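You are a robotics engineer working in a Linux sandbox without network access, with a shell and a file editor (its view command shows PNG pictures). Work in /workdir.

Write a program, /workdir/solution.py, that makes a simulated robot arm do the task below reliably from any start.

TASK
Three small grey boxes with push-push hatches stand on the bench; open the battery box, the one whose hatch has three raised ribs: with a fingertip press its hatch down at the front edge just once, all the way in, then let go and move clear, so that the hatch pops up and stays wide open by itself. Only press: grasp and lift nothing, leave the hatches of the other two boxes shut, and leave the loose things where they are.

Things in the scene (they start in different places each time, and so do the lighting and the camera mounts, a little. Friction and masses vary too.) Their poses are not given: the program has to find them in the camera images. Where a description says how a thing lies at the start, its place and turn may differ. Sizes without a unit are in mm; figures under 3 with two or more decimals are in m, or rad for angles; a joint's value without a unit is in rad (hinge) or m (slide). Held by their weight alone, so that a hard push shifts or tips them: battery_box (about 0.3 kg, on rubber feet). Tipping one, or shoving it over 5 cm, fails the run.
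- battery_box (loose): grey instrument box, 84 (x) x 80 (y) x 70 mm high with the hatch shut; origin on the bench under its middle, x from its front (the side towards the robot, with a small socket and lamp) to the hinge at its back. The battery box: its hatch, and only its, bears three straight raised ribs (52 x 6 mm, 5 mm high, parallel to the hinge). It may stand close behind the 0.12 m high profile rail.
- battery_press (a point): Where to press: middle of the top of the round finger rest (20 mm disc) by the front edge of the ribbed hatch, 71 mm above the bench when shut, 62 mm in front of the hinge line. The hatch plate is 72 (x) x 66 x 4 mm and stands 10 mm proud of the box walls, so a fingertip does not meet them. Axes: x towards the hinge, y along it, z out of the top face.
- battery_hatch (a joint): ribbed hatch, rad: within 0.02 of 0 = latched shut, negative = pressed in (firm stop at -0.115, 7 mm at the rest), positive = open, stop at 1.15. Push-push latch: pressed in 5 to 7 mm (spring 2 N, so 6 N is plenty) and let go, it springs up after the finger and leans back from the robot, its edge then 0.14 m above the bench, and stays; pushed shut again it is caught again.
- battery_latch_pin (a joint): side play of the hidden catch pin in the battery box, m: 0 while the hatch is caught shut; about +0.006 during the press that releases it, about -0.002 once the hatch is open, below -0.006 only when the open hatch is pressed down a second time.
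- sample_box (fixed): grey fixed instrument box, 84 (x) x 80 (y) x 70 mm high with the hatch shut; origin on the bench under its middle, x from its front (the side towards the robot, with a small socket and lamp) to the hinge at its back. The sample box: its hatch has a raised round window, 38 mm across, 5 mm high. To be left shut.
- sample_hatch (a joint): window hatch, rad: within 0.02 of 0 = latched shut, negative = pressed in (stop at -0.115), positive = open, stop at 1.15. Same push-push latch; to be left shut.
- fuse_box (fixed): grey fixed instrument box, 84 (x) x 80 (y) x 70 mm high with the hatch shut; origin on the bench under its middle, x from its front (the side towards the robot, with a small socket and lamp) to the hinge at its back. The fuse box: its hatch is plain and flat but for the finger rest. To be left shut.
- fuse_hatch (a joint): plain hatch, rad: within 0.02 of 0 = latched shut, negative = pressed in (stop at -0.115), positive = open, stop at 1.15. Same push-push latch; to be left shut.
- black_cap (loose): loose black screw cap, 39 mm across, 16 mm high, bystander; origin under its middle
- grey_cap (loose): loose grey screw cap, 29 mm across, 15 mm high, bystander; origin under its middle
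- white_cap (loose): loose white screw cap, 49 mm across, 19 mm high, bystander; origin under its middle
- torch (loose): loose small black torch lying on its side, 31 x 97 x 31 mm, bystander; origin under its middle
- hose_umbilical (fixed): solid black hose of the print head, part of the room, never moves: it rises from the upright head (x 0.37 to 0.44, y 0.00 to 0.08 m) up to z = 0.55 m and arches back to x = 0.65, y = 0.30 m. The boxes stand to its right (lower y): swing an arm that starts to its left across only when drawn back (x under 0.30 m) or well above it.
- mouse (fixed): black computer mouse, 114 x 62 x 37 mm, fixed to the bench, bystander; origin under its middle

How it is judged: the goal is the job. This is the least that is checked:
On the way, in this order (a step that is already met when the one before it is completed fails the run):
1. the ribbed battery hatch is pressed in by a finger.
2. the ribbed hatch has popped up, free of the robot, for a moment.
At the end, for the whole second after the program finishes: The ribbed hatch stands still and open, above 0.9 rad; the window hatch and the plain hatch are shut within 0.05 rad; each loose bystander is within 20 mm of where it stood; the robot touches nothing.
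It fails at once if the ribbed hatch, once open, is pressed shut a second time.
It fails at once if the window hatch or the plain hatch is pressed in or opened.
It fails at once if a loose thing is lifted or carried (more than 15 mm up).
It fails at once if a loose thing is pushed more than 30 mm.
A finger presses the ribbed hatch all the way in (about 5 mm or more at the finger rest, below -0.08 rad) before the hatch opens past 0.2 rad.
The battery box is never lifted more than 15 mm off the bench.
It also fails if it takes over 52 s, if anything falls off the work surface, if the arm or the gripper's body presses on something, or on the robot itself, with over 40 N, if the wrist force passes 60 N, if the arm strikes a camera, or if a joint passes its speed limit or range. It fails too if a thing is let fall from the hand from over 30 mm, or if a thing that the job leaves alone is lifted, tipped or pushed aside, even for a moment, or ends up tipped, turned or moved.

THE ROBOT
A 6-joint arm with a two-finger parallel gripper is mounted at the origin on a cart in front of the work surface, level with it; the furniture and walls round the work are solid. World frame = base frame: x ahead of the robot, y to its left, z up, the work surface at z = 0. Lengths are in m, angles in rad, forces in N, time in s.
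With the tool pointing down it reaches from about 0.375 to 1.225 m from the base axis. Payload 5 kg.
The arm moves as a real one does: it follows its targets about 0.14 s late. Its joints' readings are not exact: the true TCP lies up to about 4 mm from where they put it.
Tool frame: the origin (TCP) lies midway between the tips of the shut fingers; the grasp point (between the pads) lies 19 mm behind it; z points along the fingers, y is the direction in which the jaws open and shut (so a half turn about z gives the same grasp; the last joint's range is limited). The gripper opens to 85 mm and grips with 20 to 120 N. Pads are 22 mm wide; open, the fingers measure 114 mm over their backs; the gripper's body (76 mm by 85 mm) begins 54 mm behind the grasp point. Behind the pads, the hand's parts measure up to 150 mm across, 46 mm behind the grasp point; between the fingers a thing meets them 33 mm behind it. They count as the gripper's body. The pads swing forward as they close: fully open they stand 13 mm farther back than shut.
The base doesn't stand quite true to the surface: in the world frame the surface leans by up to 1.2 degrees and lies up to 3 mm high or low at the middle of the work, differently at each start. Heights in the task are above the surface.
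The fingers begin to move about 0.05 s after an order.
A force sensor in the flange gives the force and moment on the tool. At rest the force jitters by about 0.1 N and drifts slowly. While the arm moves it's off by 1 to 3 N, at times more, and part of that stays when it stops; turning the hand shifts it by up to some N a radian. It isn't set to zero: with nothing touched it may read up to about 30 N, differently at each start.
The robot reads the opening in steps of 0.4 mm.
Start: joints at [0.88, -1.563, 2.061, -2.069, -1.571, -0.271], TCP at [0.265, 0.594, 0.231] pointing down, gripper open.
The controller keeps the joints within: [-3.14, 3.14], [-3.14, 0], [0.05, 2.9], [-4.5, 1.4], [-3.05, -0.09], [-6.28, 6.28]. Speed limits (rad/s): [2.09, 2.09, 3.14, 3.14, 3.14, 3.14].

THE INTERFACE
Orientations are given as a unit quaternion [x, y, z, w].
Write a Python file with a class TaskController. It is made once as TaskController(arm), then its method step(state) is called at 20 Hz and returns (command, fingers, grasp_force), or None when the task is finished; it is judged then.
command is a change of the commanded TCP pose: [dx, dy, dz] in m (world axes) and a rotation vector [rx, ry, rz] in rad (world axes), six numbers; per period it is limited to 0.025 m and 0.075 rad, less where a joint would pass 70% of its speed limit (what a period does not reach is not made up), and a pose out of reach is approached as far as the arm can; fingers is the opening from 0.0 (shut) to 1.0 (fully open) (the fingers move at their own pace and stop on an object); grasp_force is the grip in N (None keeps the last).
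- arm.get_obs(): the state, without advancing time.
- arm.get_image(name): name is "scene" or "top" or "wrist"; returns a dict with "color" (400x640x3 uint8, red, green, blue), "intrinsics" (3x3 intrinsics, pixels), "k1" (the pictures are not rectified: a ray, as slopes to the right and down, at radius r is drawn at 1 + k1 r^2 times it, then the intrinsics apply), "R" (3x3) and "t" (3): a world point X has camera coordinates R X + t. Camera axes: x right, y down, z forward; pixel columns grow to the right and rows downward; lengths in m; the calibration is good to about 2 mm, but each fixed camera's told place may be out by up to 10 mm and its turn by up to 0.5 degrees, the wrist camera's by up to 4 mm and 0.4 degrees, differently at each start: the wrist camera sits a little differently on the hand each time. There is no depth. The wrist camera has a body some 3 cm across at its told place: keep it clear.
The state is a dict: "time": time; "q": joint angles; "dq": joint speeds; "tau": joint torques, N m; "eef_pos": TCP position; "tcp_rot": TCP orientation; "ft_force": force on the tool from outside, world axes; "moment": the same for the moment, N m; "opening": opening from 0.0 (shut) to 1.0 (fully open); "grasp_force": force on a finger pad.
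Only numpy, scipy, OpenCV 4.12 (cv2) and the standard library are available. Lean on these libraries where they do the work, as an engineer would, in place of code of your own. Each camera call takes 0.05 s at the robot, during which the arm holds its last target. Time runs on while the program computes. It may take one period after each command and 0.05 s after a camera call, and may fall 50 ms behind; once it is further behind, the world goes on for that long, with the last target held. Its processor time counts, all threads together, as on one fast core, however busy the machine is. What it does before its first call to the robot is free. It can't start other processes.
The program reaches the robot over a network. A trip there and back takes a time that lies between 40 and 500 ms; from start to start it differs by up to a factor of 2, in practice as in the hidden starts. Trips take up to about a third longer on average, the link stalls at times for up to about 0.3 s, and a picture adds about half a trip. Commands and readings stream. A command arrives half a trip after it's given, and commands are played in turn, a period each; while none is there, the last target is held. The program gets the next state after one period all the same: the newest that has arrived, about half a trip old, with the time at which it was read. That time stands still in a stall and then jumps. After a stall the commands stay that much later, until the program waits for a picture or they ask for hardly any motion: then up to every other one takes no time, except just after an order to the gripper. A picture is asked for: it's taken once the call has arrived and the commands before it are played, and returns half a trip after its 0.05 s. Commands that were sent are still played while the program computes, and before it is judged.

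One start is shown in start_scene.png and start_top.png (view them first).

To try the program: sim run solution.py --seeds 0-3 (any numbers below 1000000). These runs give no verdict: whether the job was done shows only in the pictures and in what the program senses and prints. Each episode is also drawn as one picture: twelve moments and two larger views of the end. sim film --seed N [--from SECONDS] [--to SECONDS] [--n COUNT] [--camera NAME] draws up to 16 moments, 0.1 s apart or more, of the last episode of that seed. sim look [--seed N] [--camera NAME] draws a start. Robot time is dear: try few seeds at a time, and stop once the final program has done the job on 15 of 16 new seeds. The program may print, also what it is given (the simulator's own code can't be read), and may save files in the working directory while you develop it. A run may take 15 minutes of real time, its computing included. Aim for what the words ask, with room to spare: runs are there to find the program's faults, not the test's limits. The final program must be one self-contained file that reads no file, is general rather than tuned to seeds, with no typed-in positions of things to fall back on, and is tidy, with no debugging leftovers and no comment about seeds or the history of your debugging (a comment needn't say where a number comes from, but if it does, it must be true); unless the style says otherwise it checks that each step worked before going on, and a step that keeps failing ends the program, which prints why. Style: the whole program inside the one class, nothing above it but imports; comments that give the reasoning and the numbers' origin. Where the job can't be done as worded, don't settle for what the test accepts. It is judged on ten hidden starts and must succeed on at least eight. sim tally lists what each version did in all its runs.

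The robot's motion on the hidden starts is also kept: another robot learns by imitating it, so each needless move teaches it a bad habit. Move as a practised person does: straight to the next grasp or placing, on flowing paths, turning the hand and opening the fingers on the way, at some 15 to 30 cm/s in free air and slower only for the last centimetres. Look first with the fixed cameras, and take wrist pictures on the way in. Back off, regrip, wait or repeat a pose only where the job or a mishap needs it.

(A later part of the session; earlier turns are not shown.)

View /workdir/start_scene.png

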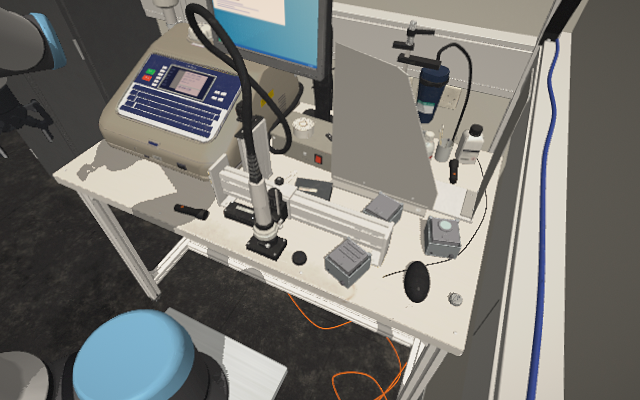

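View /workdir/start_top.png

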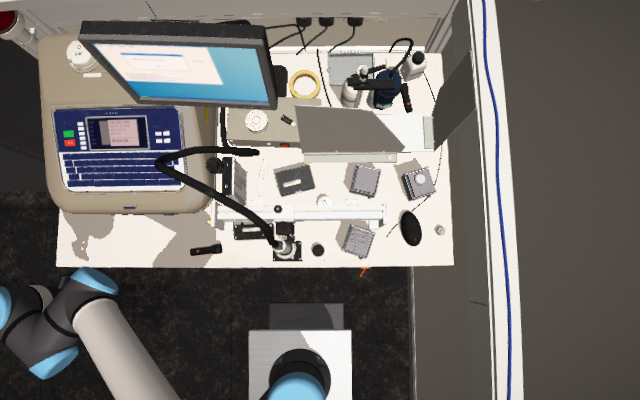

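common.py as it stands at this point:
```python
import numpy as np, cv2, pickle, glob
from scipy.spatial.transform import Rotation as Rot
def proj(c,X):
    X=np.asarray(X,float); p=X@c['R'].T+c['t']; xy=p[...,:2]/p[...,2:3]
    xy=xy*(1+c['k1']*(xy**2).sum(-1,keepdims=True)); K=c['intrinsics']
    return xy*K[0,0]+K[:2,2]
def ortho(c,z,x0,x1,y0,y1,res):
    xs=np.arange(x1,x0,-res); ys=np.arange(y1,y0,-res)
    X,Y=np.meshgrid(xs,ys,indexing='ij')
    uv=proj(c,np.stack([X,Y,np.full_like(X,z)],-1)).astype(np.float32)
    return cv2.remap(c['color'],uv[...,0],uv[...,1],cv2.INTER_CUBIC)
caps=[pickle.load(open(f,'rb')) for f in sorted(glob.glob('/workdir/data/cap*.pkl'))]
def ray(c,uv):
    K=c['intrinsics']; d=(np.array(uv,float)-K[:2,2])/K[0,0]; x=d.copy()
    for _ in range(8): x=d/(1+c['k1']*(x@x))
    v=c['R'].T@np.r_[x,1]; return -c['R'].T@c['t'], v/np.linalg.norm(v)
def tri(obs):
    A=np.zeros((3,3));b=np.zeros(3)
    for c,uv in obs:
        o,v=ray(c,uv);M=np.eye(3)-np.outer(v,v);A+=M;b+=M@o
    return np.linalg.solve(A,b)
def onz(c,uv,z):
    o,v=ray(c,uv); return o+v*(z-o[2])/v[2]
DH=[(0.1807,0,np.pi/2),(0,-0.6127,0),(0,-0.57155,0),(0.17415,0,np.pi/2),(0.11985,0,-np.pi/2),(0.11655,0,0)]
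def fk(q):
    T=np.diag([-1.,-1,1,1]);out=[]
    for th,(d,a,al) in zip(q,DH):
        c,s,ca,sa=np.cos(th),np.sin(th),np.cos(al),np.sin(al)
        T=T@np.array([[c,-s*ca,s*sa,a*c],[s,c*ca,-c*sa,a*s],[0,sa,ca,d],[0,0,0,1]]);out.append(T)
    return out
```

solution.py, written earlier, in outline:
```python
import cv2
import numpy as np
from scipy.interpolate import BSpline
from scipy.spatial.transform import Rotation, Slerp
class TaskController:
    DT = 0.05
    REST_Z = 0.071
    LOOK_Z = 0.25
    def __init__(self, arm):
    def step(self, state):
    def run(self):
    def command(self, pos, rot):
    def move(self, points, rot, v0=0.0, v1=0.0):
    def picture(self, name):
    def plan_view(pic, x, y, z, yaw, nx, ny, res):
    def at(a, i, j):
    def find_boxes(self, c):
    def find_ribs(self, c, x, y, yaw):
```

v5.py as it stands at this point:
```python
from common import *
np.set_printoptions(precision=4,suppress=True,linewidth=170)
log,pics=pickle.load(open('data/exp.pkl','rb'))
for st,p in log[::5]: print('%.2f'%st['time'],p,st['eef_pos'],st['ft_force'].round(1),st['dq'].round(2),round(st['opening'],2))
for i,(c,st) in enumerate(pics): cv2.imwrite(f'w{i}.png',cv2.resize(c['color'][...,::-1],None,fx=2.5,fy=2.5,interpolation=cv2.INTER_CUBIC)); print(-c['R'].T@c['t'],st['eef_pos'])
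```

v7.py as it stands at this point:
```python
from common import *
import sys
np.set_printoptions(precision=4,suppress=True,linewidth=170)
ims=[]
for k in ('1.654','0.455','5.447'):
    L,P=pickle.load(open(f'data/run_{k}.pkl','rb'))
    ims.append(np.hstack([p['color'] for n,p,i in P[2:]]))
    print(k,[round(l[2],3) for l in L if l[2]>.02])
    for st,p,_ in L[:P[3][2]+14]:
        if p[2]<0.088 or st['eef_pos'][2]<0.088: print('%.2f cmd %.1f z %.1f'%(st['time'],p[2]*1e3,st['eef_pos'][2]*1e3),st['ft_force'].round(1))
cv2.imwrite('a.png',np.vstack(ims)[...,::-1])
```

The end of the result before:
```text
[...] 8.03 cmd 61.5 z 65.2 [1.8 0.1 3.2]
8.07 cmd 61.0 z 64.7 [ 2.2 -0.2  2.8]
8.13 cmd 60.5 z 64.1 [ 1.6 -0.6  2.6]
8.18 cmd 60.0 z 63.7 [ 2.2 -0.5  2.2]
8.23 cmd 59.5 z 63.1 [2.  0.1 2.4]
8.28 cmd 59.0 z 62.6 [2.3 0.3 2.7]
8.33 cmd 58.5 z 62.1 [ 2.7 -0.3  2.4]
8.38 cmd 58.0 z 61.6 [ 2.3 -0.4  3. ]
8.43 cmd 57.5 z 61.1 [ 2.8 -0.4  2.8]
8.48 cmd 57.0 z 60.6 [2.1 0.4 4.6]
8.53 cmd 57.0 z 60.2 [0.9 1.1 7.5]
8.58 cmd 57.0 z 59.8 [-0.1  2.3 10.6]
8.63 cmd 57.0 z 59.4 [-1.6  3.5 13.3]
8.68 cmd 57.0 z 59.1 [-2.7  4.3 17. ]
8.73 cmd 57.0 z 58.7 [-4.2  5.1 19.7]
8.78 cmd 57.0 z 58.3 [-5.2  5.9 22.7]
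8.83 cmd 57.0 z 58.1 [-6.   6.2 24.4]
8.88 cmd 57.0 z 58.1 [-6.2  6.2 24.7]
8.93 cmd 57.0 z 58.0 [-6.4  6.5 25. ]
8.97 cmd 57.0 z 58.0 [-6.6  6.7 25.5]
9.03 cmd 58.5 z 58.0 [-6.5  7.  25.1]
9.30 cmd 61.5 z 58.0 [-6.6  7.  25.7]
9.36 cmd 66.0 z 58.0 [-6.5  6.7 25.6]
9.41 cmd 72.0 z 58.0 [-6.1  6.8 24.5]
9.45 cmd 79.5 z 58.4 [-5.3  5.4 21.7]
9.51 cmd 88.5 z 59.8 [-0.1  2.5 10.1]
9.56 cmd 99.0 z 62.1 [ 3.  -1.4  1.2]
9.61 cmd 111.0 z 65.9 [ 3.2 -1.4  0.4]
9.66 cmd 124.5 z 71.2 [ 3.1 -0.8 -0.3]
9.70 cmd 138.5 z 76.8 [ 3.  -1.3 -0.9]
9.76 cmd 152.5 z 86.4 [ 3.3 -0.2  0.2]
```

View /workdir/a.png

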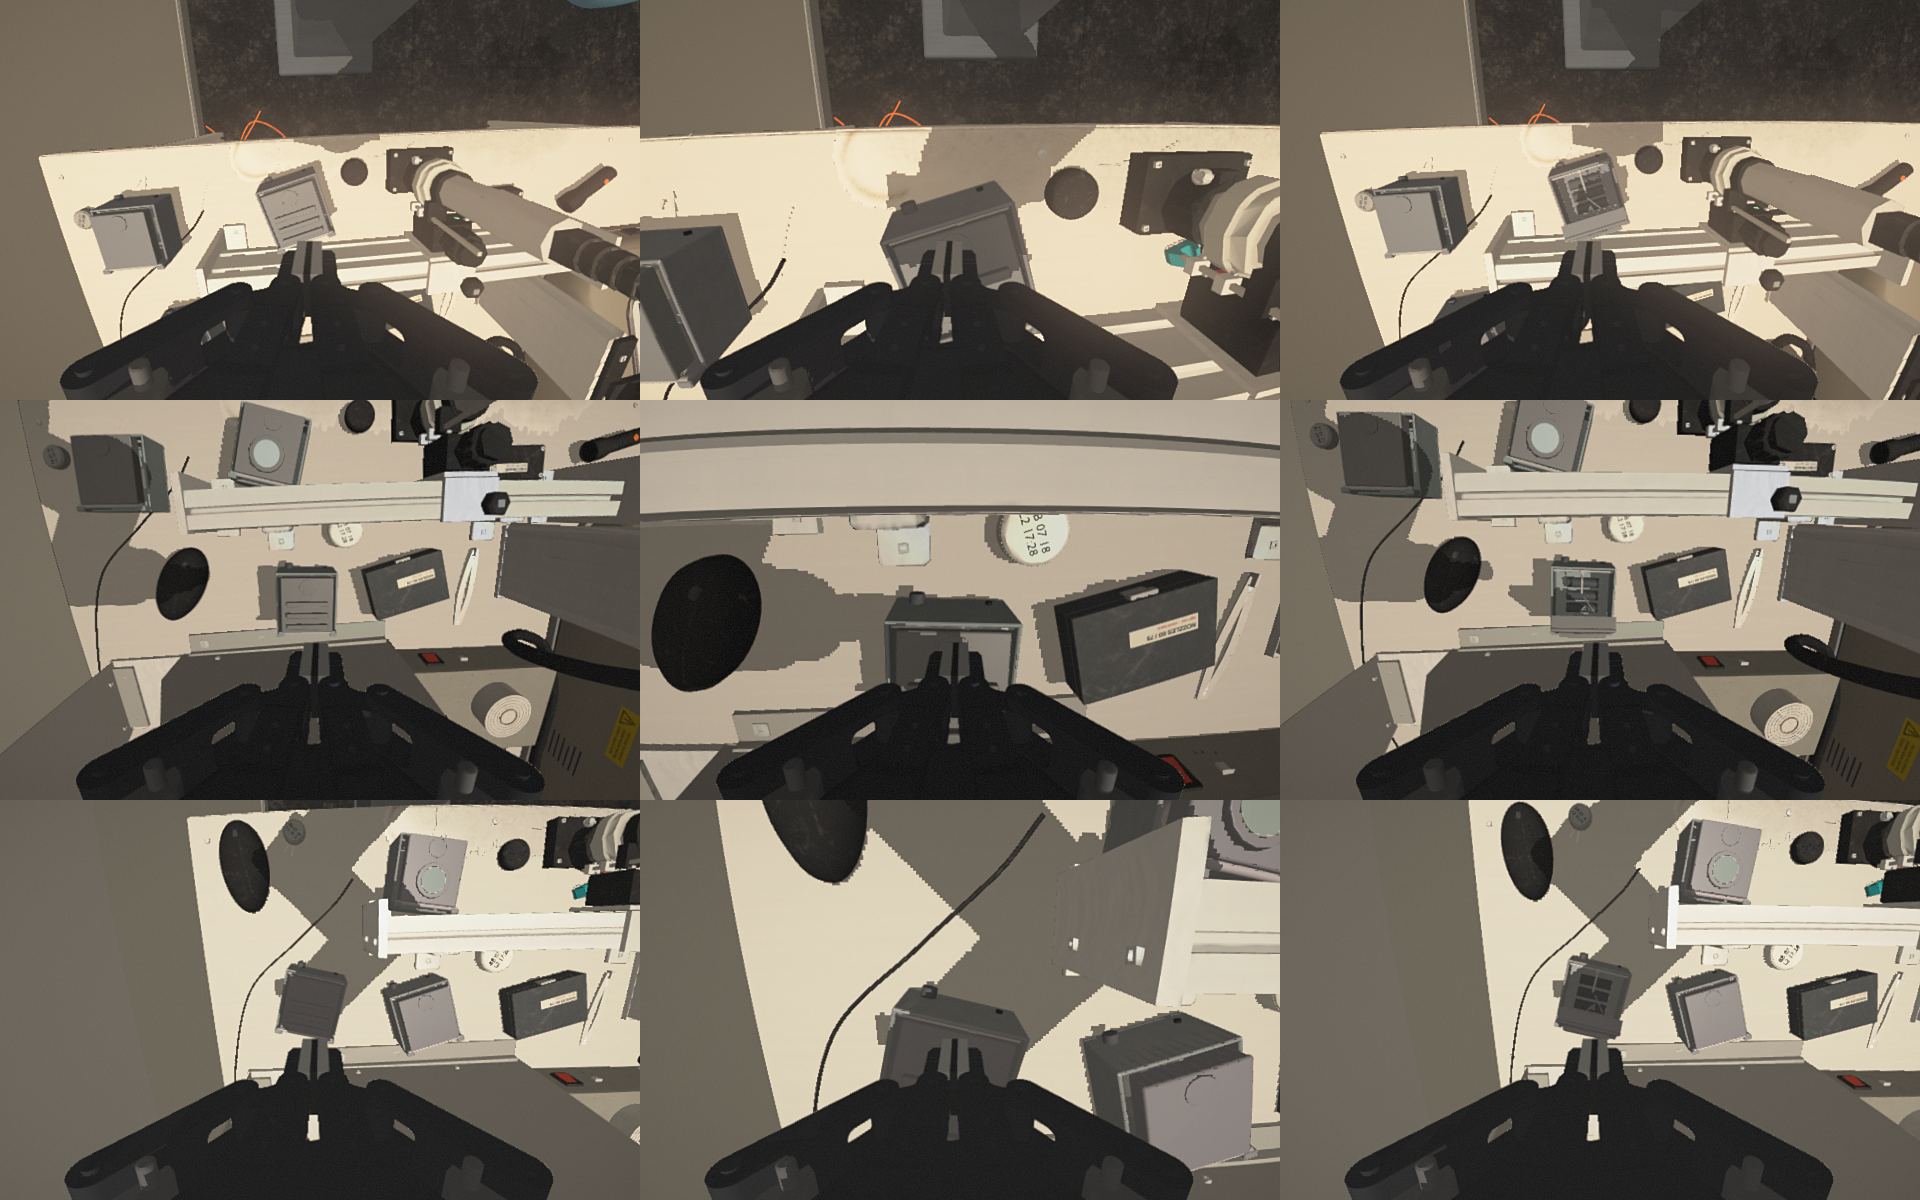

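```bash
cd /workdir; cat > v8.py <<'E'
from common import *
# average cross-sections: project points (x,y,z) for x in range, into both cameras
ys=np.arange(-0.40,-0.60,-0.00025);zs=np.arange(0.42,0.0,-0.0005)
Z,Y=np.meshgrid(zs,ys,indexing='ij');out=[]
for n in('top','scene'):
    acc=0
    for d in caps:
        for x in (0.3,0.35,0.4,0.45):
            uv=proj(d[n],np.stack([np.full_like(Z,x),Y,Z],-1)).astype(np.float32)
            acc=acc+cv2.remap(d[n]['color'],uv[...,0],uv[...,1],cv2.INTER_LINEAR).astype(float)
    out.append(acc/64)
im=np.uint8(np.hstack([out[0],(out[0]+out[1])/2]))
for i in range(0,840,40): cv2.putText(im,'%.2f'%zs[i],(0,i+4),0,.4,(255,0,0));cv2.putText(im,'%.2f'%zs[i],(800,i+4),0,.4,(255,0,0))
for j in range(0,1600,80): cv2.putText(im,'|%.2f'%ys[j%800],(j-2,25),0,.4,(255,0,0))
cv2.imwrite('a.png',im[...,::-1])
E
python3 v8.py; sim film --seed 0 --from 4.0 --to 5.1 --n 4 --camera wrist
```

View /workdir/a.png

```text
picture: /workdir/pics/part_0_0.png
```

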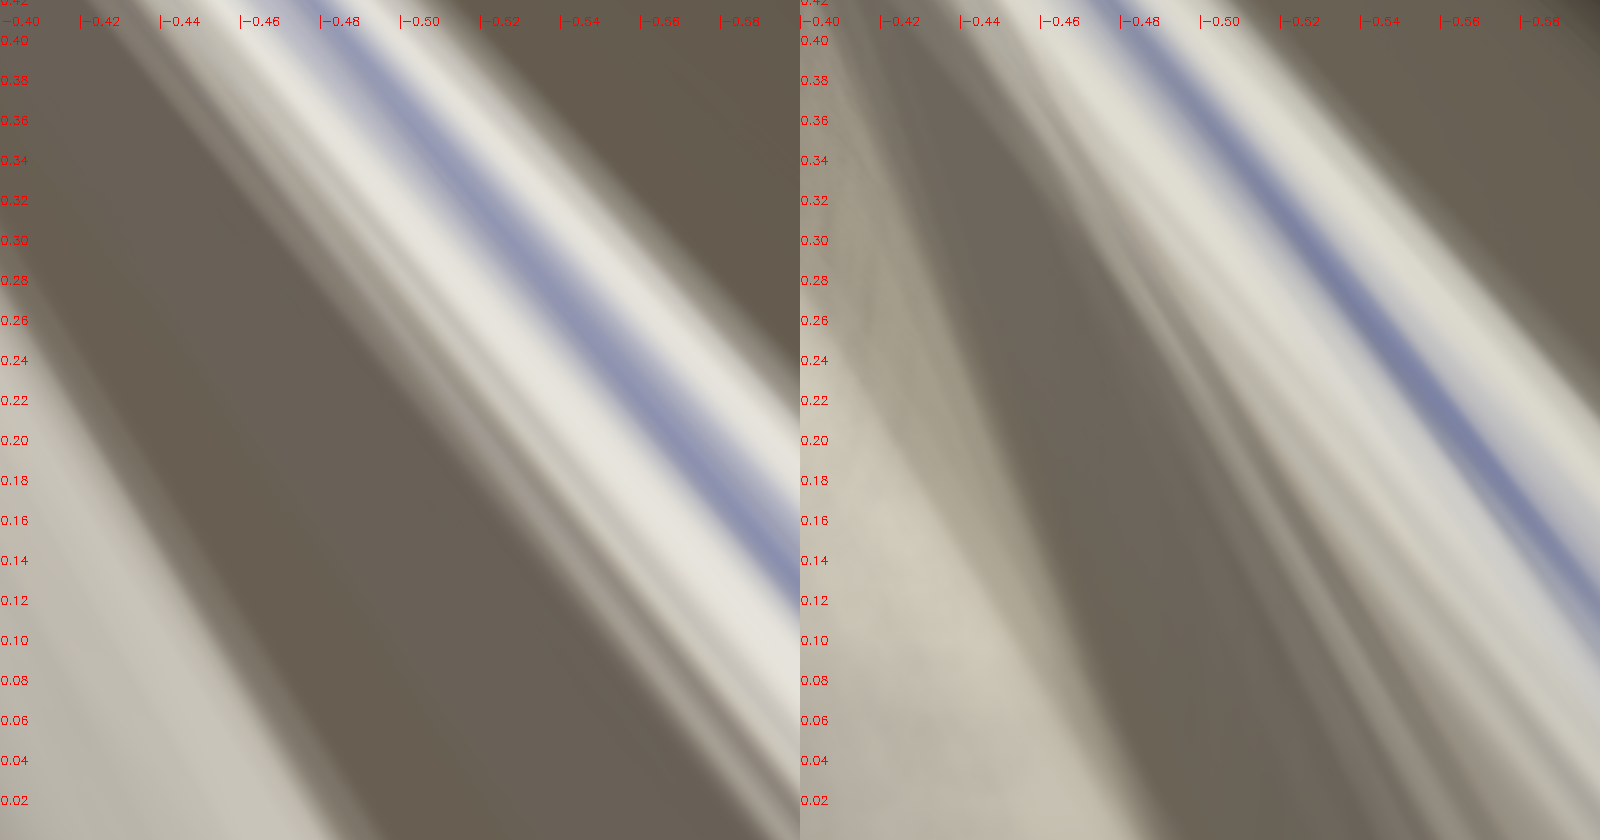

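View /workdir/pics/part_0_0.png

```bash
cd /workdir; cat > v9.py <<'E'
from common import *
# sharper: register each frame's lines, then intersect
def prof(c,x,z=0.35):
    ys=np.arange(-0.42,-0.56,-0.0005);acc=0
    for xx in np.linspace(x-.1,x+.1,30):
        uv=proj(c,np.c_[np.full_like(ys,xx),ys,np.full_like(ys,z)]).astype(np.float32)
        acc=acc+cv2.remap(c['color'],uv[None,:,0],uv[None,:,1],cv2.INTER_LINEAR)[0].astype(float)
    return acc/30
im=np.vstack([np.repeat(prof(d[n],0.4 if n=='top' else 0.3)[None],8,0) for n in('top','scene') for d in caps])
im=cv2.resize(np.uint8(im),None,fx=5,fy=3)
for j in range(0,1400,100): cv2.putText(im,'|%.2f'%(-0.42-j*.0001),(j-2,384),0,.5,(255,0,0))
cv2.imwrite('a.png',im[...,::-1])
print(np.mean([-d['top']['R'].T@d['top']['t'] for d in caps],0),np.mean([-d['scene']['R'].T@d['scene']['t'] for d in caps],0))
E
python3 v9.py
```

View /workdir/a.png

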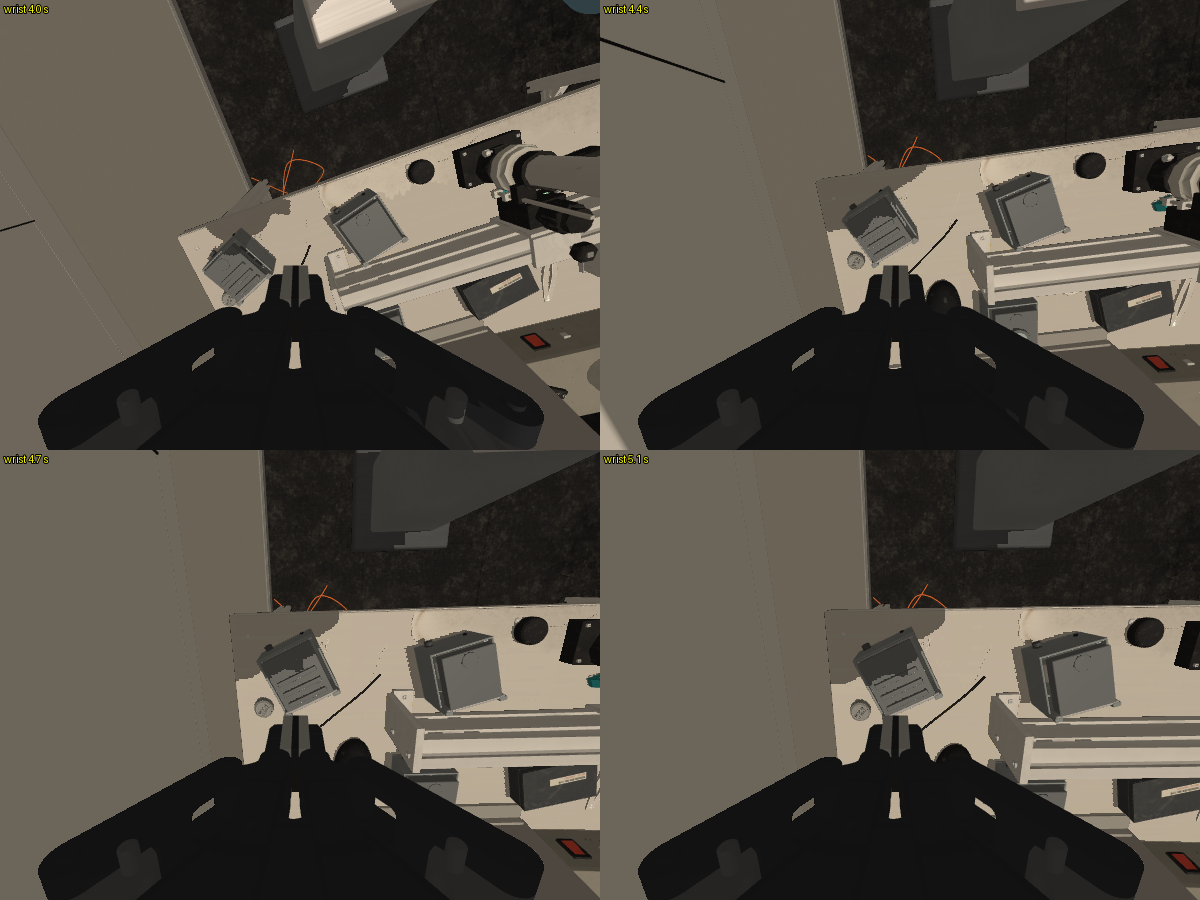

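```text
[ 0.34841183 -0.05271239  1.37912954] [-0.05728609 -0.32728909  0.83328726]
```

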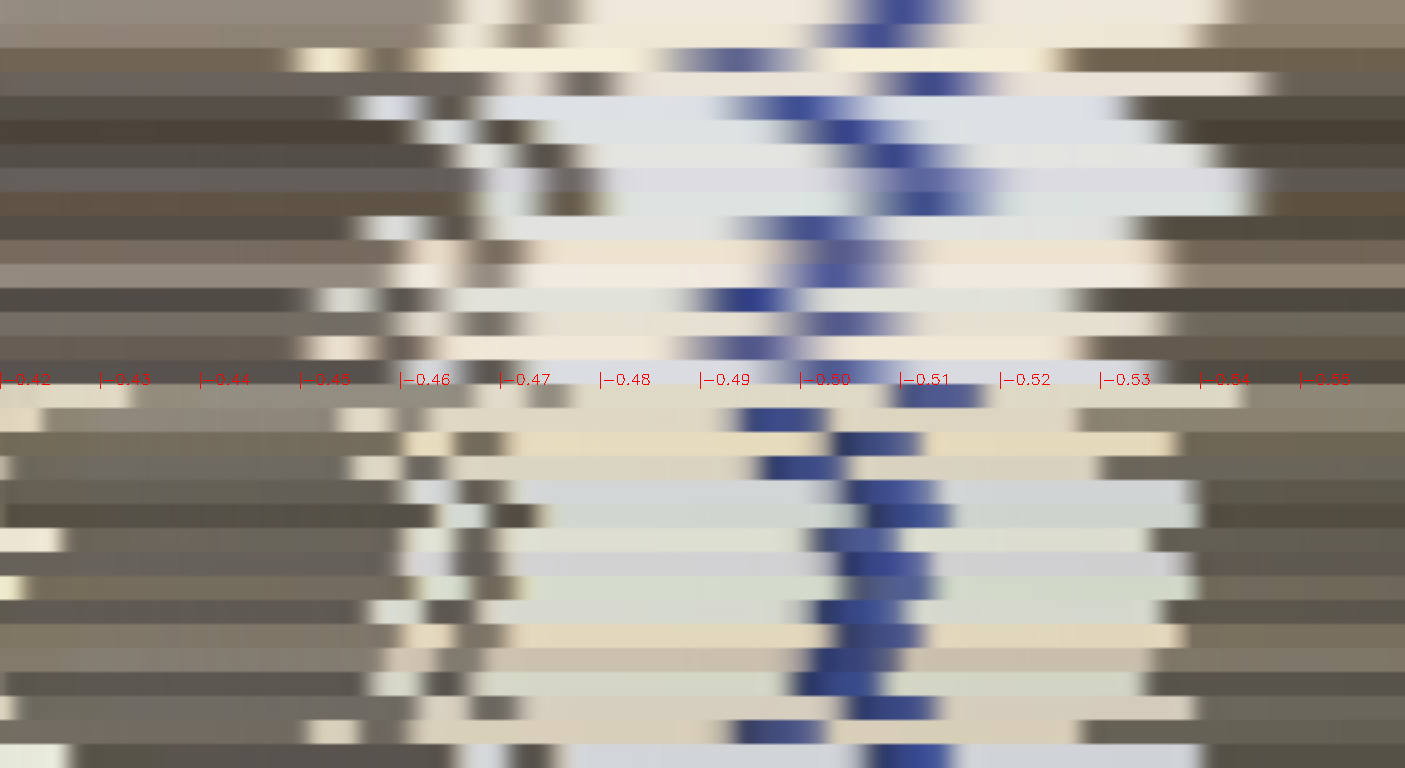

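```bash
cd /workdir; cat > v10.py <<'E'
from common import *
log,pics=pickle.load(open('data/exp.pkl','rb'))
C=[pics[i][0] for i in (1,2,3,4)]
for k in ('1.654','0.455','5.447'):
    L,P=pickle.load(open(f'data/run_{k}.pkl','rb'));C+=[P[2][1],P[3][1]]
ims=[]
zs=np.arange(0.36,-0.04,-0.0005)
for c in C:
    o=-c['R'].T@c['t'];print(o)
    Z,X=np.meshgrid(zs,o[0]+np.arange(-.2,-.02,0.001),indexing='ij')
    uv=proj(c,np.stack([X,np.full_like(Z,-0.46),Z],-1)).astype(np.float32)
    g=cv2.remap(c['color'][...,1],uv[...,0],uv[...,1],cv2.INTER_LINEAR).astype(np.float32)
    p=np.stack([X,np.full_like(Z,-0.46),Z],-1)@c['R'].T+c['t'];g[p[...,2]<0.02]=0
    g=cv2.blur(g,(9,1));m=np.median(g[g>40]);ims.append(np.clip((g-m)*8+128,0,255))
im=cv2.cvtColor(np.uint8(np.hstack(ims)),cv2.COLOR_GRAY2BGR)
for i in range(0,800,40): cv2.putText(im,'%.2f'%zs[i],(0,i+4),0,.4,(0,0,255));cv2.putText(im,'%.2f'%zs[i],(900,i+4),0,.4,(0,0,255))
cv2.imwrite('a.png',im)
E
python3 v10.py
```

View /workdir/a.png

```text
[ 0.30272351 -0.16532369  0.33235185]
[ 0.30272198 -0.16532253  0.27236192]
[ 0.37710543 -0.29574695  0.34234845]
[ 0.50710019 -0.29575733  0.33234787]
[ 0.32084166 -0.14397461  0.40262656]
[ 0.34144559 -0.16430882  0.20723824]
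[ 0.52483257 -0.14520462  0.40745075]
[ 0.5342489  -0.14364292  0.20322917]
[ 0.48584673 -0.32175468  0.4051564 ]
[ 0.4986029  -0.32768363  0.20024425]
```

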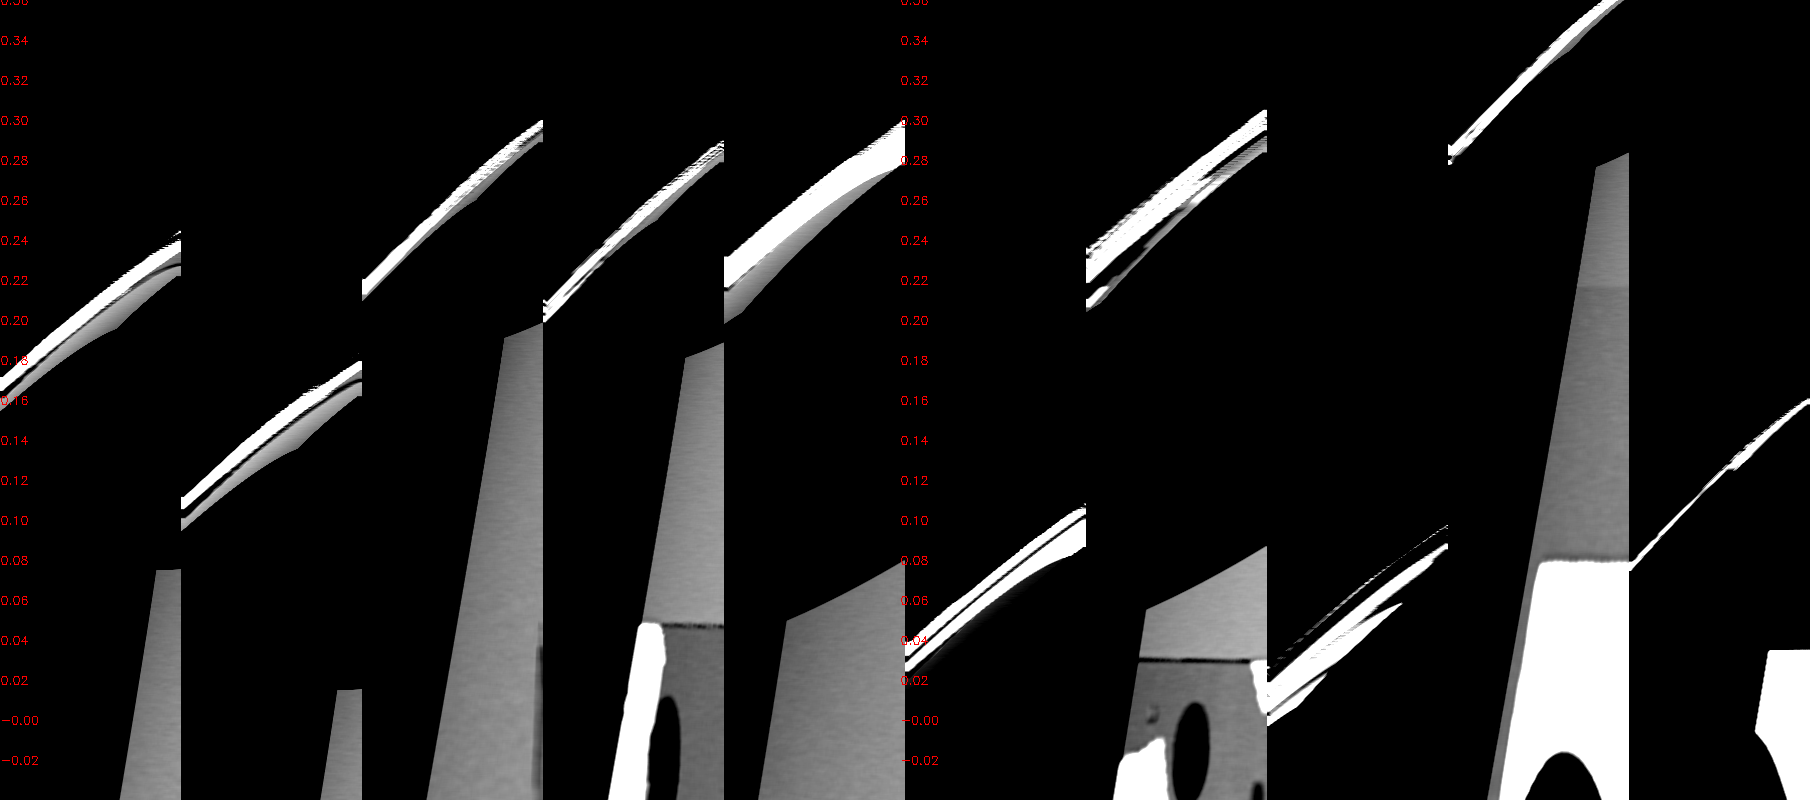

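```bash
cd /workdir; cat > v11.py <<'E'
from common import *
from solution import TaskController as T
rows=[]
for k,(x,y,w) in {'1.654':(0.414,-0.1552,0.279),'0.455':(0.607,-0.1348,-0.07),'5.447':(0.5713,-0.3317,-0.262)}.items():
    L,P=pickle.load(open(f'data/run_{k}.pkl','rb'));r=[]
    for n,p,i in (P[2],P[4]):
        g=T.plan_view(p,x,y,.07,w,340,280,.00025)[0][120:][::-1,::-1]
        m=np.median(g[200:400,200:360]);im=cv2.cvtColor(np.uint8(np.clip((g-m)*200+150,0,255)),cv2.COLOR_GRAY2BGR)
        cv2.circle(im,(280,340),3,(0,0,255))
        for a in(-11,19,34,49,62): cv2.line(im,(0,340-a*4),(40,340-a*4),(0,0,255))
        for a in(-33,33): cv2.line(im,(280-a*4,520),(280-a*4,560),(0,0,255))
        r.append(im)
    rows.append(np.vstack(r))
cv2.imwrite('a.png',np.hstack(rows))
E
python3 v11.py
```

View /workdir/a.png

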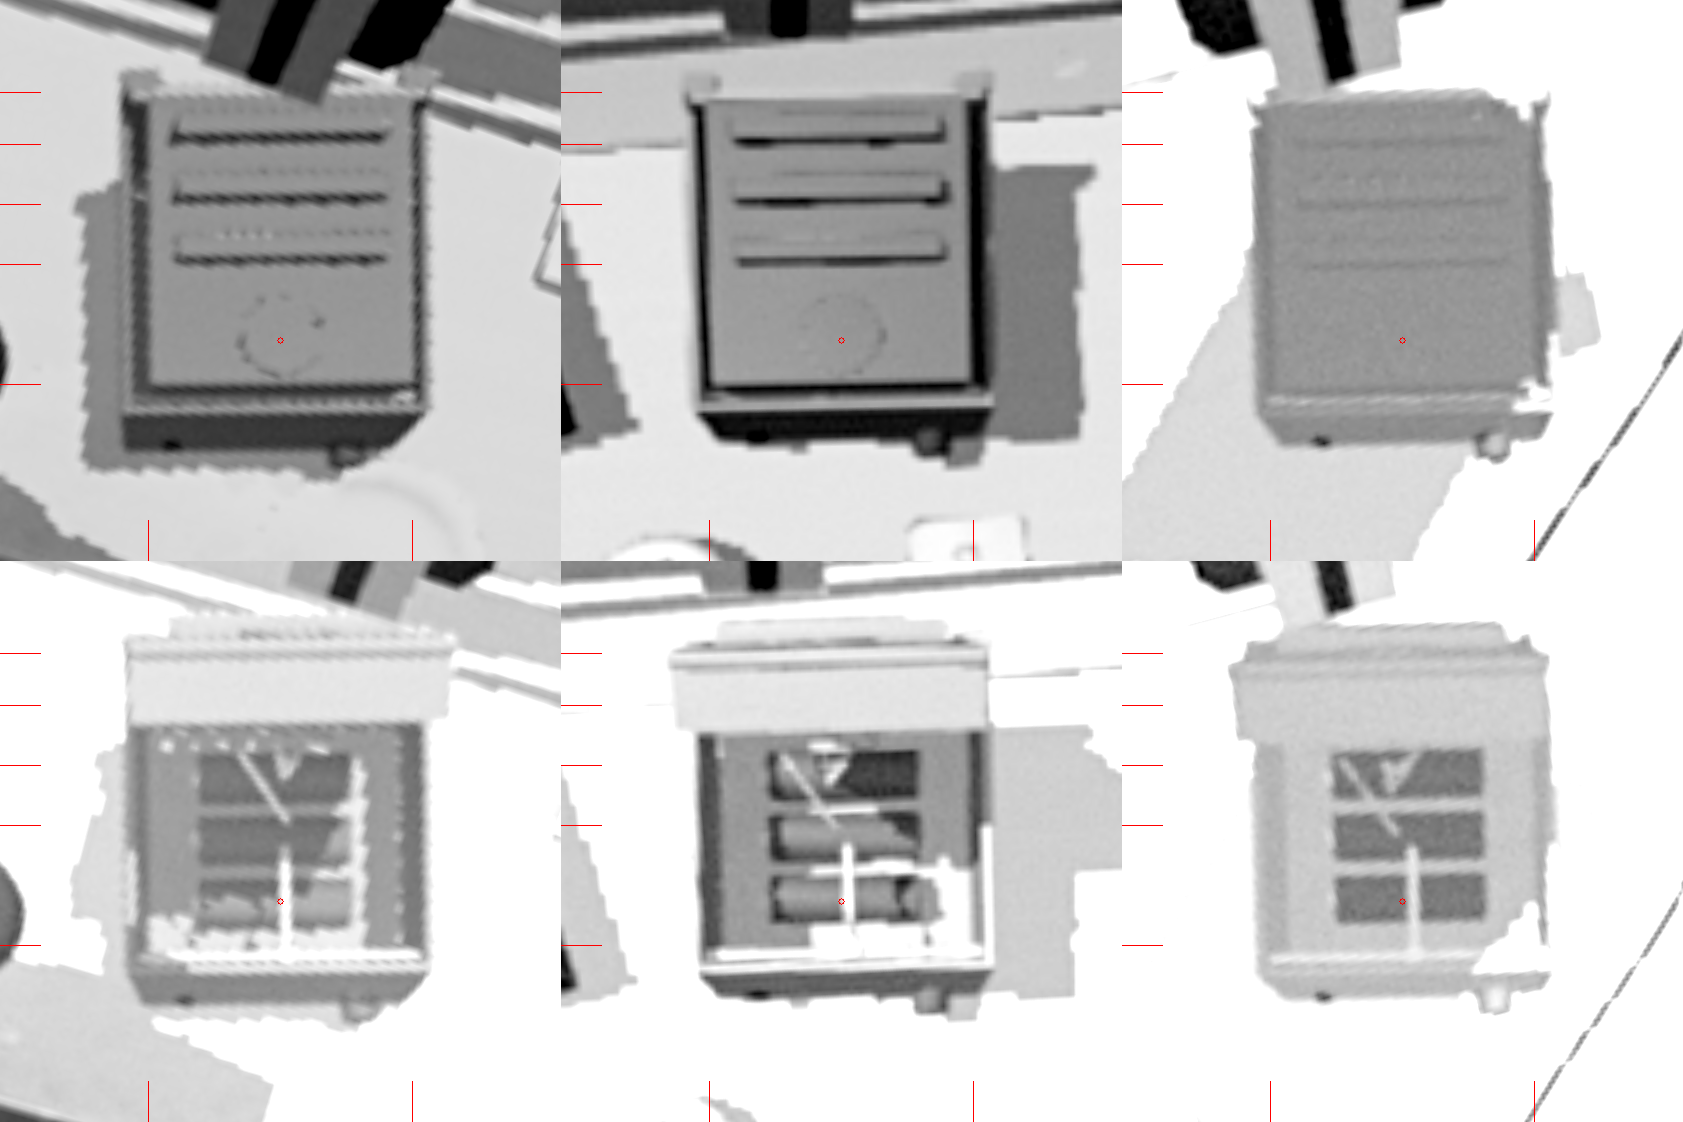

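```bash
cd /workdir; cat > solution.py <<'E'
import cv2
import numpy as np
from scipy.interpolate import BSpline
from scipy.spatial.transform import Rotation, Slerp


class TaskController:
    """Opens the ribbed push-push hatch with one press of the shut fingertips.

    The top camera finds the boxes and the scene camera tells which has ribs.
    The arm swings over drawn back, refines the place with one wrist picture on
    the way down, presses by feel, lifts clear and looks that the hatch is up.

    A hatch pose is (x, y, yaw): the middle of the finger rest, and the
    direction from there to the hinge.
    """

    DT = 0.05            # s, control period
    SPEED = 0.28         # m/s in free air; keeps every joint under the 70 % cap
    ACCEL = 0.6          # m/s^2
    LOOK_SPEED = 0.08    # m/s at a wrist picture, so its short hold is no jolt
    FEEL_SPEED = 0.015   # m/s while feeling for the hatch
    CREEP_SPEED = 0.003  # m/s against the stop, which is stiff (about 7 N/mm)

    REST_Z = 0.071       # height of the finger rest (task sheet)
    Z_DOUBT = 0.012      # bench lean and offset plus TCP error (task sheet)
    LOOK_BACK = 0.18     # from this far up the fingers do not hide the ribs
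    RIBS_SEEN = 0.45     # rib match (1 = perfect) that counts as three ribs

    class Failure(Exception):
        """A step did not work; the text says why."""

    def __init__(self, arm):
        cv2.setNumThreads(1)  # all threads are charged, so more gain nothing
        self.arm = arm
        self.state = None
        self.pos = self.rot = None  # the commanded TCP pose
        self.script = self.run()

    def step(self, state):
        self.state = state
        try:
            return next(self.script, None)
        except self.Failure as why:
            print(f"Stopped: {why}.")
            return None

    # ------------------------------------------------------------- the job

    def run(self):
        self.pos = np.array(self.state["eef_pos"])
        self.rot = Rotation.from_quat(self.state["tcp_rot"])
        hatch = yield from self.go_to_ribbed_hatch(self.survey())
        for _ in range(2):
            yield from self.press(hatch)
            view = self.picture("wrist")
            match, again = self.match_ribs(view, hatch, reach=0.008)
            if match < self.RIBS_SEEN:
                break
            # Only a hatch that is plainly still shut is pressed once more.
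            print("The hatch is still shut.")
            hatch = again
        else:
            raise self.Failure("the latch did not let go after two presses")
        if not (self.stands_open(view, hatch)
                or self.stands_open(self.picture("wrist"), hatch)):
            raise self.Failure("the hatch has left its seat but is not seen wide open")
        print("The battery hatch stands open.")

    def survey(self):
        """Hatch poses from the fixed cameras, the most clearly ribbed first."""
        for _ in range(2):
            top, scene = self.picture("top"), self.picture("scene")
            found = []
            for rough in self.find_boxes(top):
                # The scene camera looks at the ribs' dark front faces; from
                # the top they hardly show. The two cameras are out
                # independently, so their mean is the better place.
                match, hatch = self.match_ribs(scene, rough, reach=0.032)
                found.append((match, (rough + hatch) / 2))
            found.sort(key=lambda item: -item[0])
            if found:
                return [hatch for _, hatch in found[:3]]
        raise self.Failure("the top camera shows no box")

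    def go_to_ribbed_hatch(self, candidates):
        """Goes above the likeliest hatch; returns its pose once ribs are seen."""
        # The hose stands at x > 0.37, y = 0 to 0.08 and is passed with
        # x < 0.30 (task sheet). The path turns in only well to its right.
        via = [(0.28, 0.30, 0.28), (0.28, 0.02, 0.30), (0.28, -0.14, 0.31)]
        for rough in candidates:
            rest, up, rot = self.stance(rough)
            look = rest + self.LOOK_BACK * up
            bend = look + 0.06 * up
            bend[1] = min(bend[1], -0.16)
            yield from self.move(via + [bend, look], rot, v_end=self.LOOK_SPEED)
            via = []
            for _ in range(2):
                match, hatch = self.match_ribs(self.picture("wrist"), rough, reach=0.028)
                if match >= self.RIBS_SEEN:
                    print(f"Ribbed hatch at x {hatch[0]:.3f}, y {hatch[1]:.3f} (match {match:.2f}).")
                    return hatch
            print(f"No ribs at x {rough[0]:.3f}, y {rough[1]:.3f} (match {match:.2f}).")
        raise self.Failure("the wrist camera found ribs on no hatch")

    def stance(self, hatch):
        """The press point, the direction up the hand, and the hand's turn.

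        The hand stays square to the bench whatever the box's turn, with the
        camera on the robot's side: its thin side then faces the rail in front
        of the rear boxes, and the camera is away from the upright sheet behind
        them. It leans sideways only as far as needed to keep the wrist (0.29
        up the hand) between the hose on the left and the wall trunking on the
        right (face at y = -0.46 from z = 0.20 up, measured in pictures). The
        lean away from the hose is capped so that the low side of the gripper's
        body stays above the rail.
        """
        x, y, _ = hatch
        lean = min((y - np.clip(y, -0.32, -0.16)) / 0.29, 0.2)
        rot = Rotation.from_euler("yx", [np.pi, lean])
        return np.array([x, y, self.REST_Z]), rot.apply([0, 0, -1]), rot

    def press(self, hatch):
        """Comes down along the hand, presses to the stop and lifts clear."""
        if self.state["opening"] > 0.05:
            raise self.Failure("the fingers did not shut")
        rest, up, rot = self.stance(hatch)
        above = rest + (0, 0, self.Z_DOUBT + 0.002)
        yield from self.move([rest + 0.12 * up, rest + 0.05 * up, above], rot,
                             v_start=self.LOOK_SPEED, v_end=self.FEEL_SPEED)
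        fault = yield from self.feel_down(rest)
        # The hatch swings up and away behind the rising fingertip; its edge
        # ends at z = 0.14, well below the look pose.
        yield from self.move([rest + (0, 0, 0.02), rest + 0.07 * up, rest + self.LOOK_BACK * up],
                             rot, v_start=0.03, guarded=False)
        if fault:
            raise self.Failure(fault)

    def feel_down(self, rest):
        """Presses straight down to the stop; returns a text if that failed.

        The 2 N spring shows as a step in the force, and the stop comes 6 to
        7 mm lower. Knowing that, the finger can ease on to the stop although
        the readings trail the commands by some 0.3 s.
        """
        highest, lowest = rest[2] + self.Z_DOUBT, rest[2] - self.Z_DOUBT - 0.010
        forces, stamp, zero, touch = [], None, None, None
        for _ in range(int(10 / self.DT)):
            tcp = self.state["eef_pos"]
            # The sensor is zeroed only on fresh readings at the slow speed.
            if self.state["time"] != stamp and tcp[2] < highest + 0.012:
                stamp = self.state["time"]
                forces.append(self.state["ft_force"][2])
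                if len(forces) > 6 and tcp[2] < highest:
                    if np.hypot(*(tcp - rest)[:2]) > 0.005:
                        return "the finger did not arrive over the finger rest"
                    if touch is None:
                        zero = np.median(forces[:-3][-12:])
                        if np.median(forces[-3:]) - zero > 1.2:
                            touch = tcp[2] + self.FEEL_SPEED * self.DT  # a reading ago
                    # 4.5 N is over twice the spring, so this is the stop. The
                    # commands still under way add a few N more.
                    if min(forces[-2:]) - zero > 4.5:
                        depth = "" if touch is None else f", {1000 * (touch - tcp[2]):.1f} mm in"
                        print(f"Pressed to the stop with {forces[-1] - zero:.1f} N{depth}.")
                        return None
            if tcp[2] < lowest:
                break
            near_stop = touch is not None and self.pos[2] < touch - 0.0065
            z = self.pos[2] - (self.CREEP_SPEED if near_stop else self.FEEL_SPEED) * self.DT
            # Never more than 5 mm past what is known to be free: commands
            # that pile up in a stalled link must not ram the stop.
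            z = min(self.pos[2], max(z, min(tcp[2], highest) - 0.005))
            yield self.command(np.array([rest[0], rest[1], z]), self.rot)
        return "the finger met no firm stop where the hatch should be"

    # -------------------------------------------------------------- motion

    def command(self, pos, rot):
        """One period's order to go to this pose, with the fingers shut."""
        change = np.r_[pos - self.pos, (rot * self.rot.inv()).as_rotvec()]
        self.pos, self.rot = pos, rot
        return change, 0.0, 40.0

    def move(self, points, rot, v_start=0.0, v_end=0.0, guarded=True):
        """Flows along the B-spline of these control points, turning evenly.

        The curve stays inside the hull of the points and ends on the last.
        """
        points = np.vstack([self.pos, points])
        k = min(3, len(points) - 1)
        knots = np.r_[[0] * k, np.linspace(0, 1, len(points) - k + 1), [1] * k]
        curve = BSpline(knots, points, k)(np.linspace(0, 1, 300))
        arc = np.r_[0, np.cumsum(np.linalg.norm(np.diff(curve, axis=0), axis=1))]
        turn = Slerp([0, arc[-1]], Rotation.concatenate([self.rot, rot]))
        free = np.array(self.state["ft_force"])
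        s, v = 0.0, v_start
        while s < arc[-1]:
            # 20 N is well above the sensor's wander while the arm moves.
            if guarded and np.linalg.norm(self.state["ft_force"] - free) > 20:
                raise self.Failure("the hand ran into something")
            brake = np.sqrt(v_end ** 2 + 1.5 * self.ACCEL * (arc[-1] - s))
            v = min(self.SPEED, v + self.ACCEL * self.DT, brake)
            s = min(arc[-1], s + v * self.DT)
            yield self.command(np.array([np.interp(s, arc, c) for c in curve.T]), turn(s))

    # -------------------------------------------------------------- vision

    def picture(self, name):
        """A picture with its log brightness, in which contrast ignores light level."""
        view = dict(self.arm.get_image(name))
        grey = cv2.cvtColor(view["color"], cv2.COLOR_RGB2GRAY)
        view["log"] = np.log(grey.astype(np.float32) + 10)
        return view

    @staticmethod
    def plan_view(view, pose, z, rows, cols, cell):
        """The level plane at height z, resampled round pose = (x, y, yaw).

        Rows run along yaw and columns across it, each this many cells to
        either side. Returns the log brightness and each cell's world x and y.
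        """
        x, y, yaw = pose
        a = np.arange(-rows, rows + 1, dtype=np.float32)[:, None] * cell
        b = np.arange(-cols, cols + 1, dtype=np.float32)[None, :] * cell
        cos, sin = float(np.cos(yaw)), float(np.sin(yaw))
        X, Y = float(x) + a * cos - b * sin, float(y) + a * sin + b * cos
        right, down, ahead = (r[0] * X + r[1] * Y + (r[2] * float(z) + t)
                              for r, t in zip(view["R"].tolist(), view["t"].tolist()))
        u, v = right / ahead, down / ahead
        gain = 1 + float(view["k1"]) * (u * u + v * v)
        (fx, _, cx), (_, fy, cy), _ = view["intrinsics"].tolist()
        plan = cv2.remap(view["log"], fx * gain * u + cx, fy * gain * v + cy,
                         cv2.INTER_LINEAR, borderMode=cv2.BORDER_REPLICATE)
        return plan, X, Y

    @staticmethod
    def at(image, rows, cols=0):
        """At each cell, the value found this many rows and columns further on."""
        return np.roll(image, (-rows, -cols), (0, 1))

    def find_boxes(self, top):
        """Rough hatch poses: box-sized squares darker than the bench all round."""
        at, layers = self.at, []
        for yaw in np.radians(np.arange(-40, 41, 4)):  # the fronts face the robot
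            # The bench to the right of the hose, at the height of the box
            # walls, in 3 mm cells: a box reaches 14 cells from its middle.
            plan, X, Y = self.plan_view(top, (0.52, -0.25, yaw), 0.06, 100, 100, 0.003)
            across, along = cv2.blur(plan, (23, 1)), cv2.blur(plan, (1, 23))
            rise_x, rise_y = at(across, 1) - at(across, -1), at(along, 0, 1) - at(along, 0, -1)
            sides = []
            for sign in (1, -1):
                for rise, slack, offset in ((rise_x, (3, 1), (14 * sign, 0)),
                                            (rise_y, (1, 3), (0, 14 * sign))):
                    edge = np.tanh(np.maximum(sign * rise, 0) / 0.3)
                    sides.append(at(cv2.dilate(edge, np.ones(slack)), *offset))
            # All four sides must show, round a fairly even middle.
            mean = cv2.blur(plan, (17, 17))
            spread = np.sqrt(np.maximum(cv2.blur(plan * plan, (17, 17)) - mean * mean, 0))
            score = np.mean(sides, 0) + np.min(sides, 0) - 2 * spread
            # Boxes score about 1 to 1.7, bare bench under 0.9. A box fits only
            # between the bench's edges, the hose and the upright sheet.
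            keep = (score > 0.6) & (abs(X - 0.52) < 0.15) & (abs(Y + 0.25) < 0.20)
            layers.append(np.c_[score[keep], X[keep], Y[keep], np.full(keep.sum(), yaw)])
        hits, poses = np.vstack(layers), []
        while len(hits) and len(poses) < 5:  # the mouse passes for a box too
            _, x, y, yaw = hits[hits[:, 0].argmax()]
            # The finger rest lies some 27 mm in front of the box's middle.
            poses.append(np.array([x - 0.027 * np.cos(yaw), y - 0.027 * np.sin(yaw), yaw]))
            hits = hits[np.hypot(hits[:, 1] - x, hits[:, 2] - y) > 0.07]
        return poses

    def match_ribs(self, view, rough, reach):
        """How well three ribs show within reach of a rough pose, and the pose.

        Seen from the front, the ribs' faces are dark lines 52 mm long, 20, 35
        and 50 mm behind the middle of the finger rest (measured in wrist
        pictures). They still show in the arm's shadow, where the outline of
        the hatch fades, so a faint line counts nearly as much as a strong one.
        """
        at, best = self.at, (-np.inf, rough)
        for yaw in rough[2] + np.radians(np.arange(-9, 10, 3)):
            plan, X, Y = self.plan_view(view, (*rough[:2], yaw), 0.070, 90, 64, 0.001)
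            smooth = cv2.blur(plan, (7, 1))
            # Darker than both neighbours: a shadow's border is no line.
            dip = np.minimum(at(smooth, 4), at(smooth, -5)) - smooth
            line = cv2.blur(np.tanh(np.maximum(dip, 0) / 0.05), (51, 1))
            ribs = [at(line, mm) for mm in (20, 35, 50)]
            # The plate is plain between the ribs and one pitch before the
            # first; this also keeps the match from slipping by a rib.
            plain = np.max([at(line, mm) for mm in (5, 12, 27, 42)], 0)
            score = (np.mean(ribs, 0) + np.min(ribs, 0)) / 2 - plain
            score[np.hypot(X - rough[0], Y - rough[1]) > reach] = -np.inf
            # Saturated lines give a flat peak: take the middle of it.
            peak = score.max()
            if peak > best[0]:
                i = score.argmax()
                flat = (score > peak - 0.05) & (np.hypot(X - X.flat[i], Y - Y.flat[i]) < 0.008)
                best = (peak, np.array([X[flat].mean(), Y[flat].mean(), yaw]))
        return best

    def stands_open(self, view, hatch):
        """Whether the hatch's lit front lip shows where a wide open one has it.

        The lip's lower edge lies 73 mm from the hinge and 12 mm under it
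        (measured in wrist pictures), with the darker inside of the box beyond.
        """
        x, y, yaw = hatch
        for angle in np.arange(1.0, 1.21, 0.025):
            back = 0.062 - 0.073 * np.cos(angle) - 0.012 * np.sin(angle)
            z = 0.068 + 0.073 * np.sin(angle) - 0.012 * np.cos(angle)
            lip = (x + back * np.cos(yaw), y + back * np.sin(yaw), yaw)
            plan, _, _ = self.plan_view(view, lip, z, 2, 28, 0.001)
            if np.median(plan[-1] - plan[0]) > 0.06:
                return True
        return False
E
cat > t1.py <<'E'
from common import *
from solution import TaskController as T
import time
np.set_printoptions(precision=4,suppress=True,linewidth=170)
class A:
    def get_image(s,n): return s.d[n]
a=A();c=T(a)
for d in caps:
    a.d=d;t=time.time();top,sc=c.picture('top'),c.picture('scene')
    r=sorted([(*c.match_ribs(sc,b,.032),b) for b in c.find_boxes(top)],key=lambda z:-z[0])
    print(round(time.time()-t,2),np.round([m for m,_,_ in r],2),r[0][1],r[0][1]-r[0][2])
for k,p in {'1.654':(0.414,-0.1552,0.279),'0.455':(0.607,-0.1348,-0.07),'5.447':(0.5713,-0.3317,-0.262)}.items():
    L,P=pickle.load(open(f'data/run_{k}.pkl','rb'));p=np.array(p);t=time.time()
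    m,h=c.match_ribs(P[2][1],p+[.012,-.01,.04],.028);print(time.time()-t,m,h-p,c.match_ribs(P[4][1],h,.008)[0],c.stands_open(P[4][1],h),c.stands_open(P[2][1],h))
E
python3 t1.py
```

```text
0.06 [0.96 0.13 0.12 0.11] [ 0.3925 -0.4101  0.4712] [-0.004  -0.0099  0.0524]
0.07 [0.98 0.35 0.27 0.21 0.06] [ 0.5933 -0.1277 -0.0698] [-0.0101  0.0048  0.    ]
0.06 [0.99 0.22 0.17 0.15] [ 0.4126 -0.1489  0.2793] [ 0.0167 -0.0162  0.    ]
0.06 [0.99 0.14 0.14 0.09] [ 0.566  -0.3257 -0.2618] [ 0.0023  0.0072 -0.0524]
0.06 [0.98 0.21 0.13 0.11] [ 0.5985 -0.17   -0.0175] [ 0.0154 -0.0058  0.0524]
0.07 [1.   0.19 0.17 0.1  0.09] [ 0.5919 -0.1265 -0.2793] [ 0.008  -0.0017  0.    ]
0.06 [0.99 0.19 0.1  0.1 ] [ 0.5844 -0.2987 -0.2094] [-0.0063 -0.006   0.    ]
0.07 [0.99 0.18 0.16 0.07] [ 0.5897 -0.2429  0.0175] [ 0.0154  0.0093 -0.0524]
0.07 [0.99 0.34 0.25 0.2  0.11] [ 0.3944 -0.1873 -0.2618] [ 0.0143 -0.0007 -0.0524]
0.06 [0.98 0.22 0.18 0.15 0.13] [ 0.4109 -0.1797  0.1571] [-0.0046 -0.0026 -0.0524]
0.07 [0.99 0.16 0.16 0.11] [ 0.4189 -0.1662 -0.1222] [ 0.0132 -0.0024 -0.0524]
0.07 [0.98 0.2  0.19 0.16] [ 0.568  -0.2512  0.    ] [ 0.006  -0.0072  0.    ]
0.06 [0.94 0.26 0.17 0.08] [ 0.5902 -0.3298 -0.1571] [ 0.0127 -0.0185  0.0524]
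0.07 [0.95 0.3  0.24 0.11 0.07] [ 0.412  -0.142  -0.1745] [-0.0044 -0.0015 -0.1047]
0.07 [0.92 0.22 0.14 0.1 ] [ 0.4119 -0.1637  0.1396] [-0.0014 -0.0047  0.    ]
0.06 [0.99 0.16 0.15 0.06] [ 0.5831 -0.2049 -0.4538] [ 0.0008 -0.0121 -0.1047]
0.0074656009674072266 0.8704308 [-0.0002  0.0007 -0.0124] 0.025683045 True True
0.00776982307434082 0.89927685 [-0.0008 -0.0016  0.04  ] 0.01963247 True True
0.008114337921142578 0.59394896 [-0.0016 -0.0023  0.04  ] 0.008017561 True False
```

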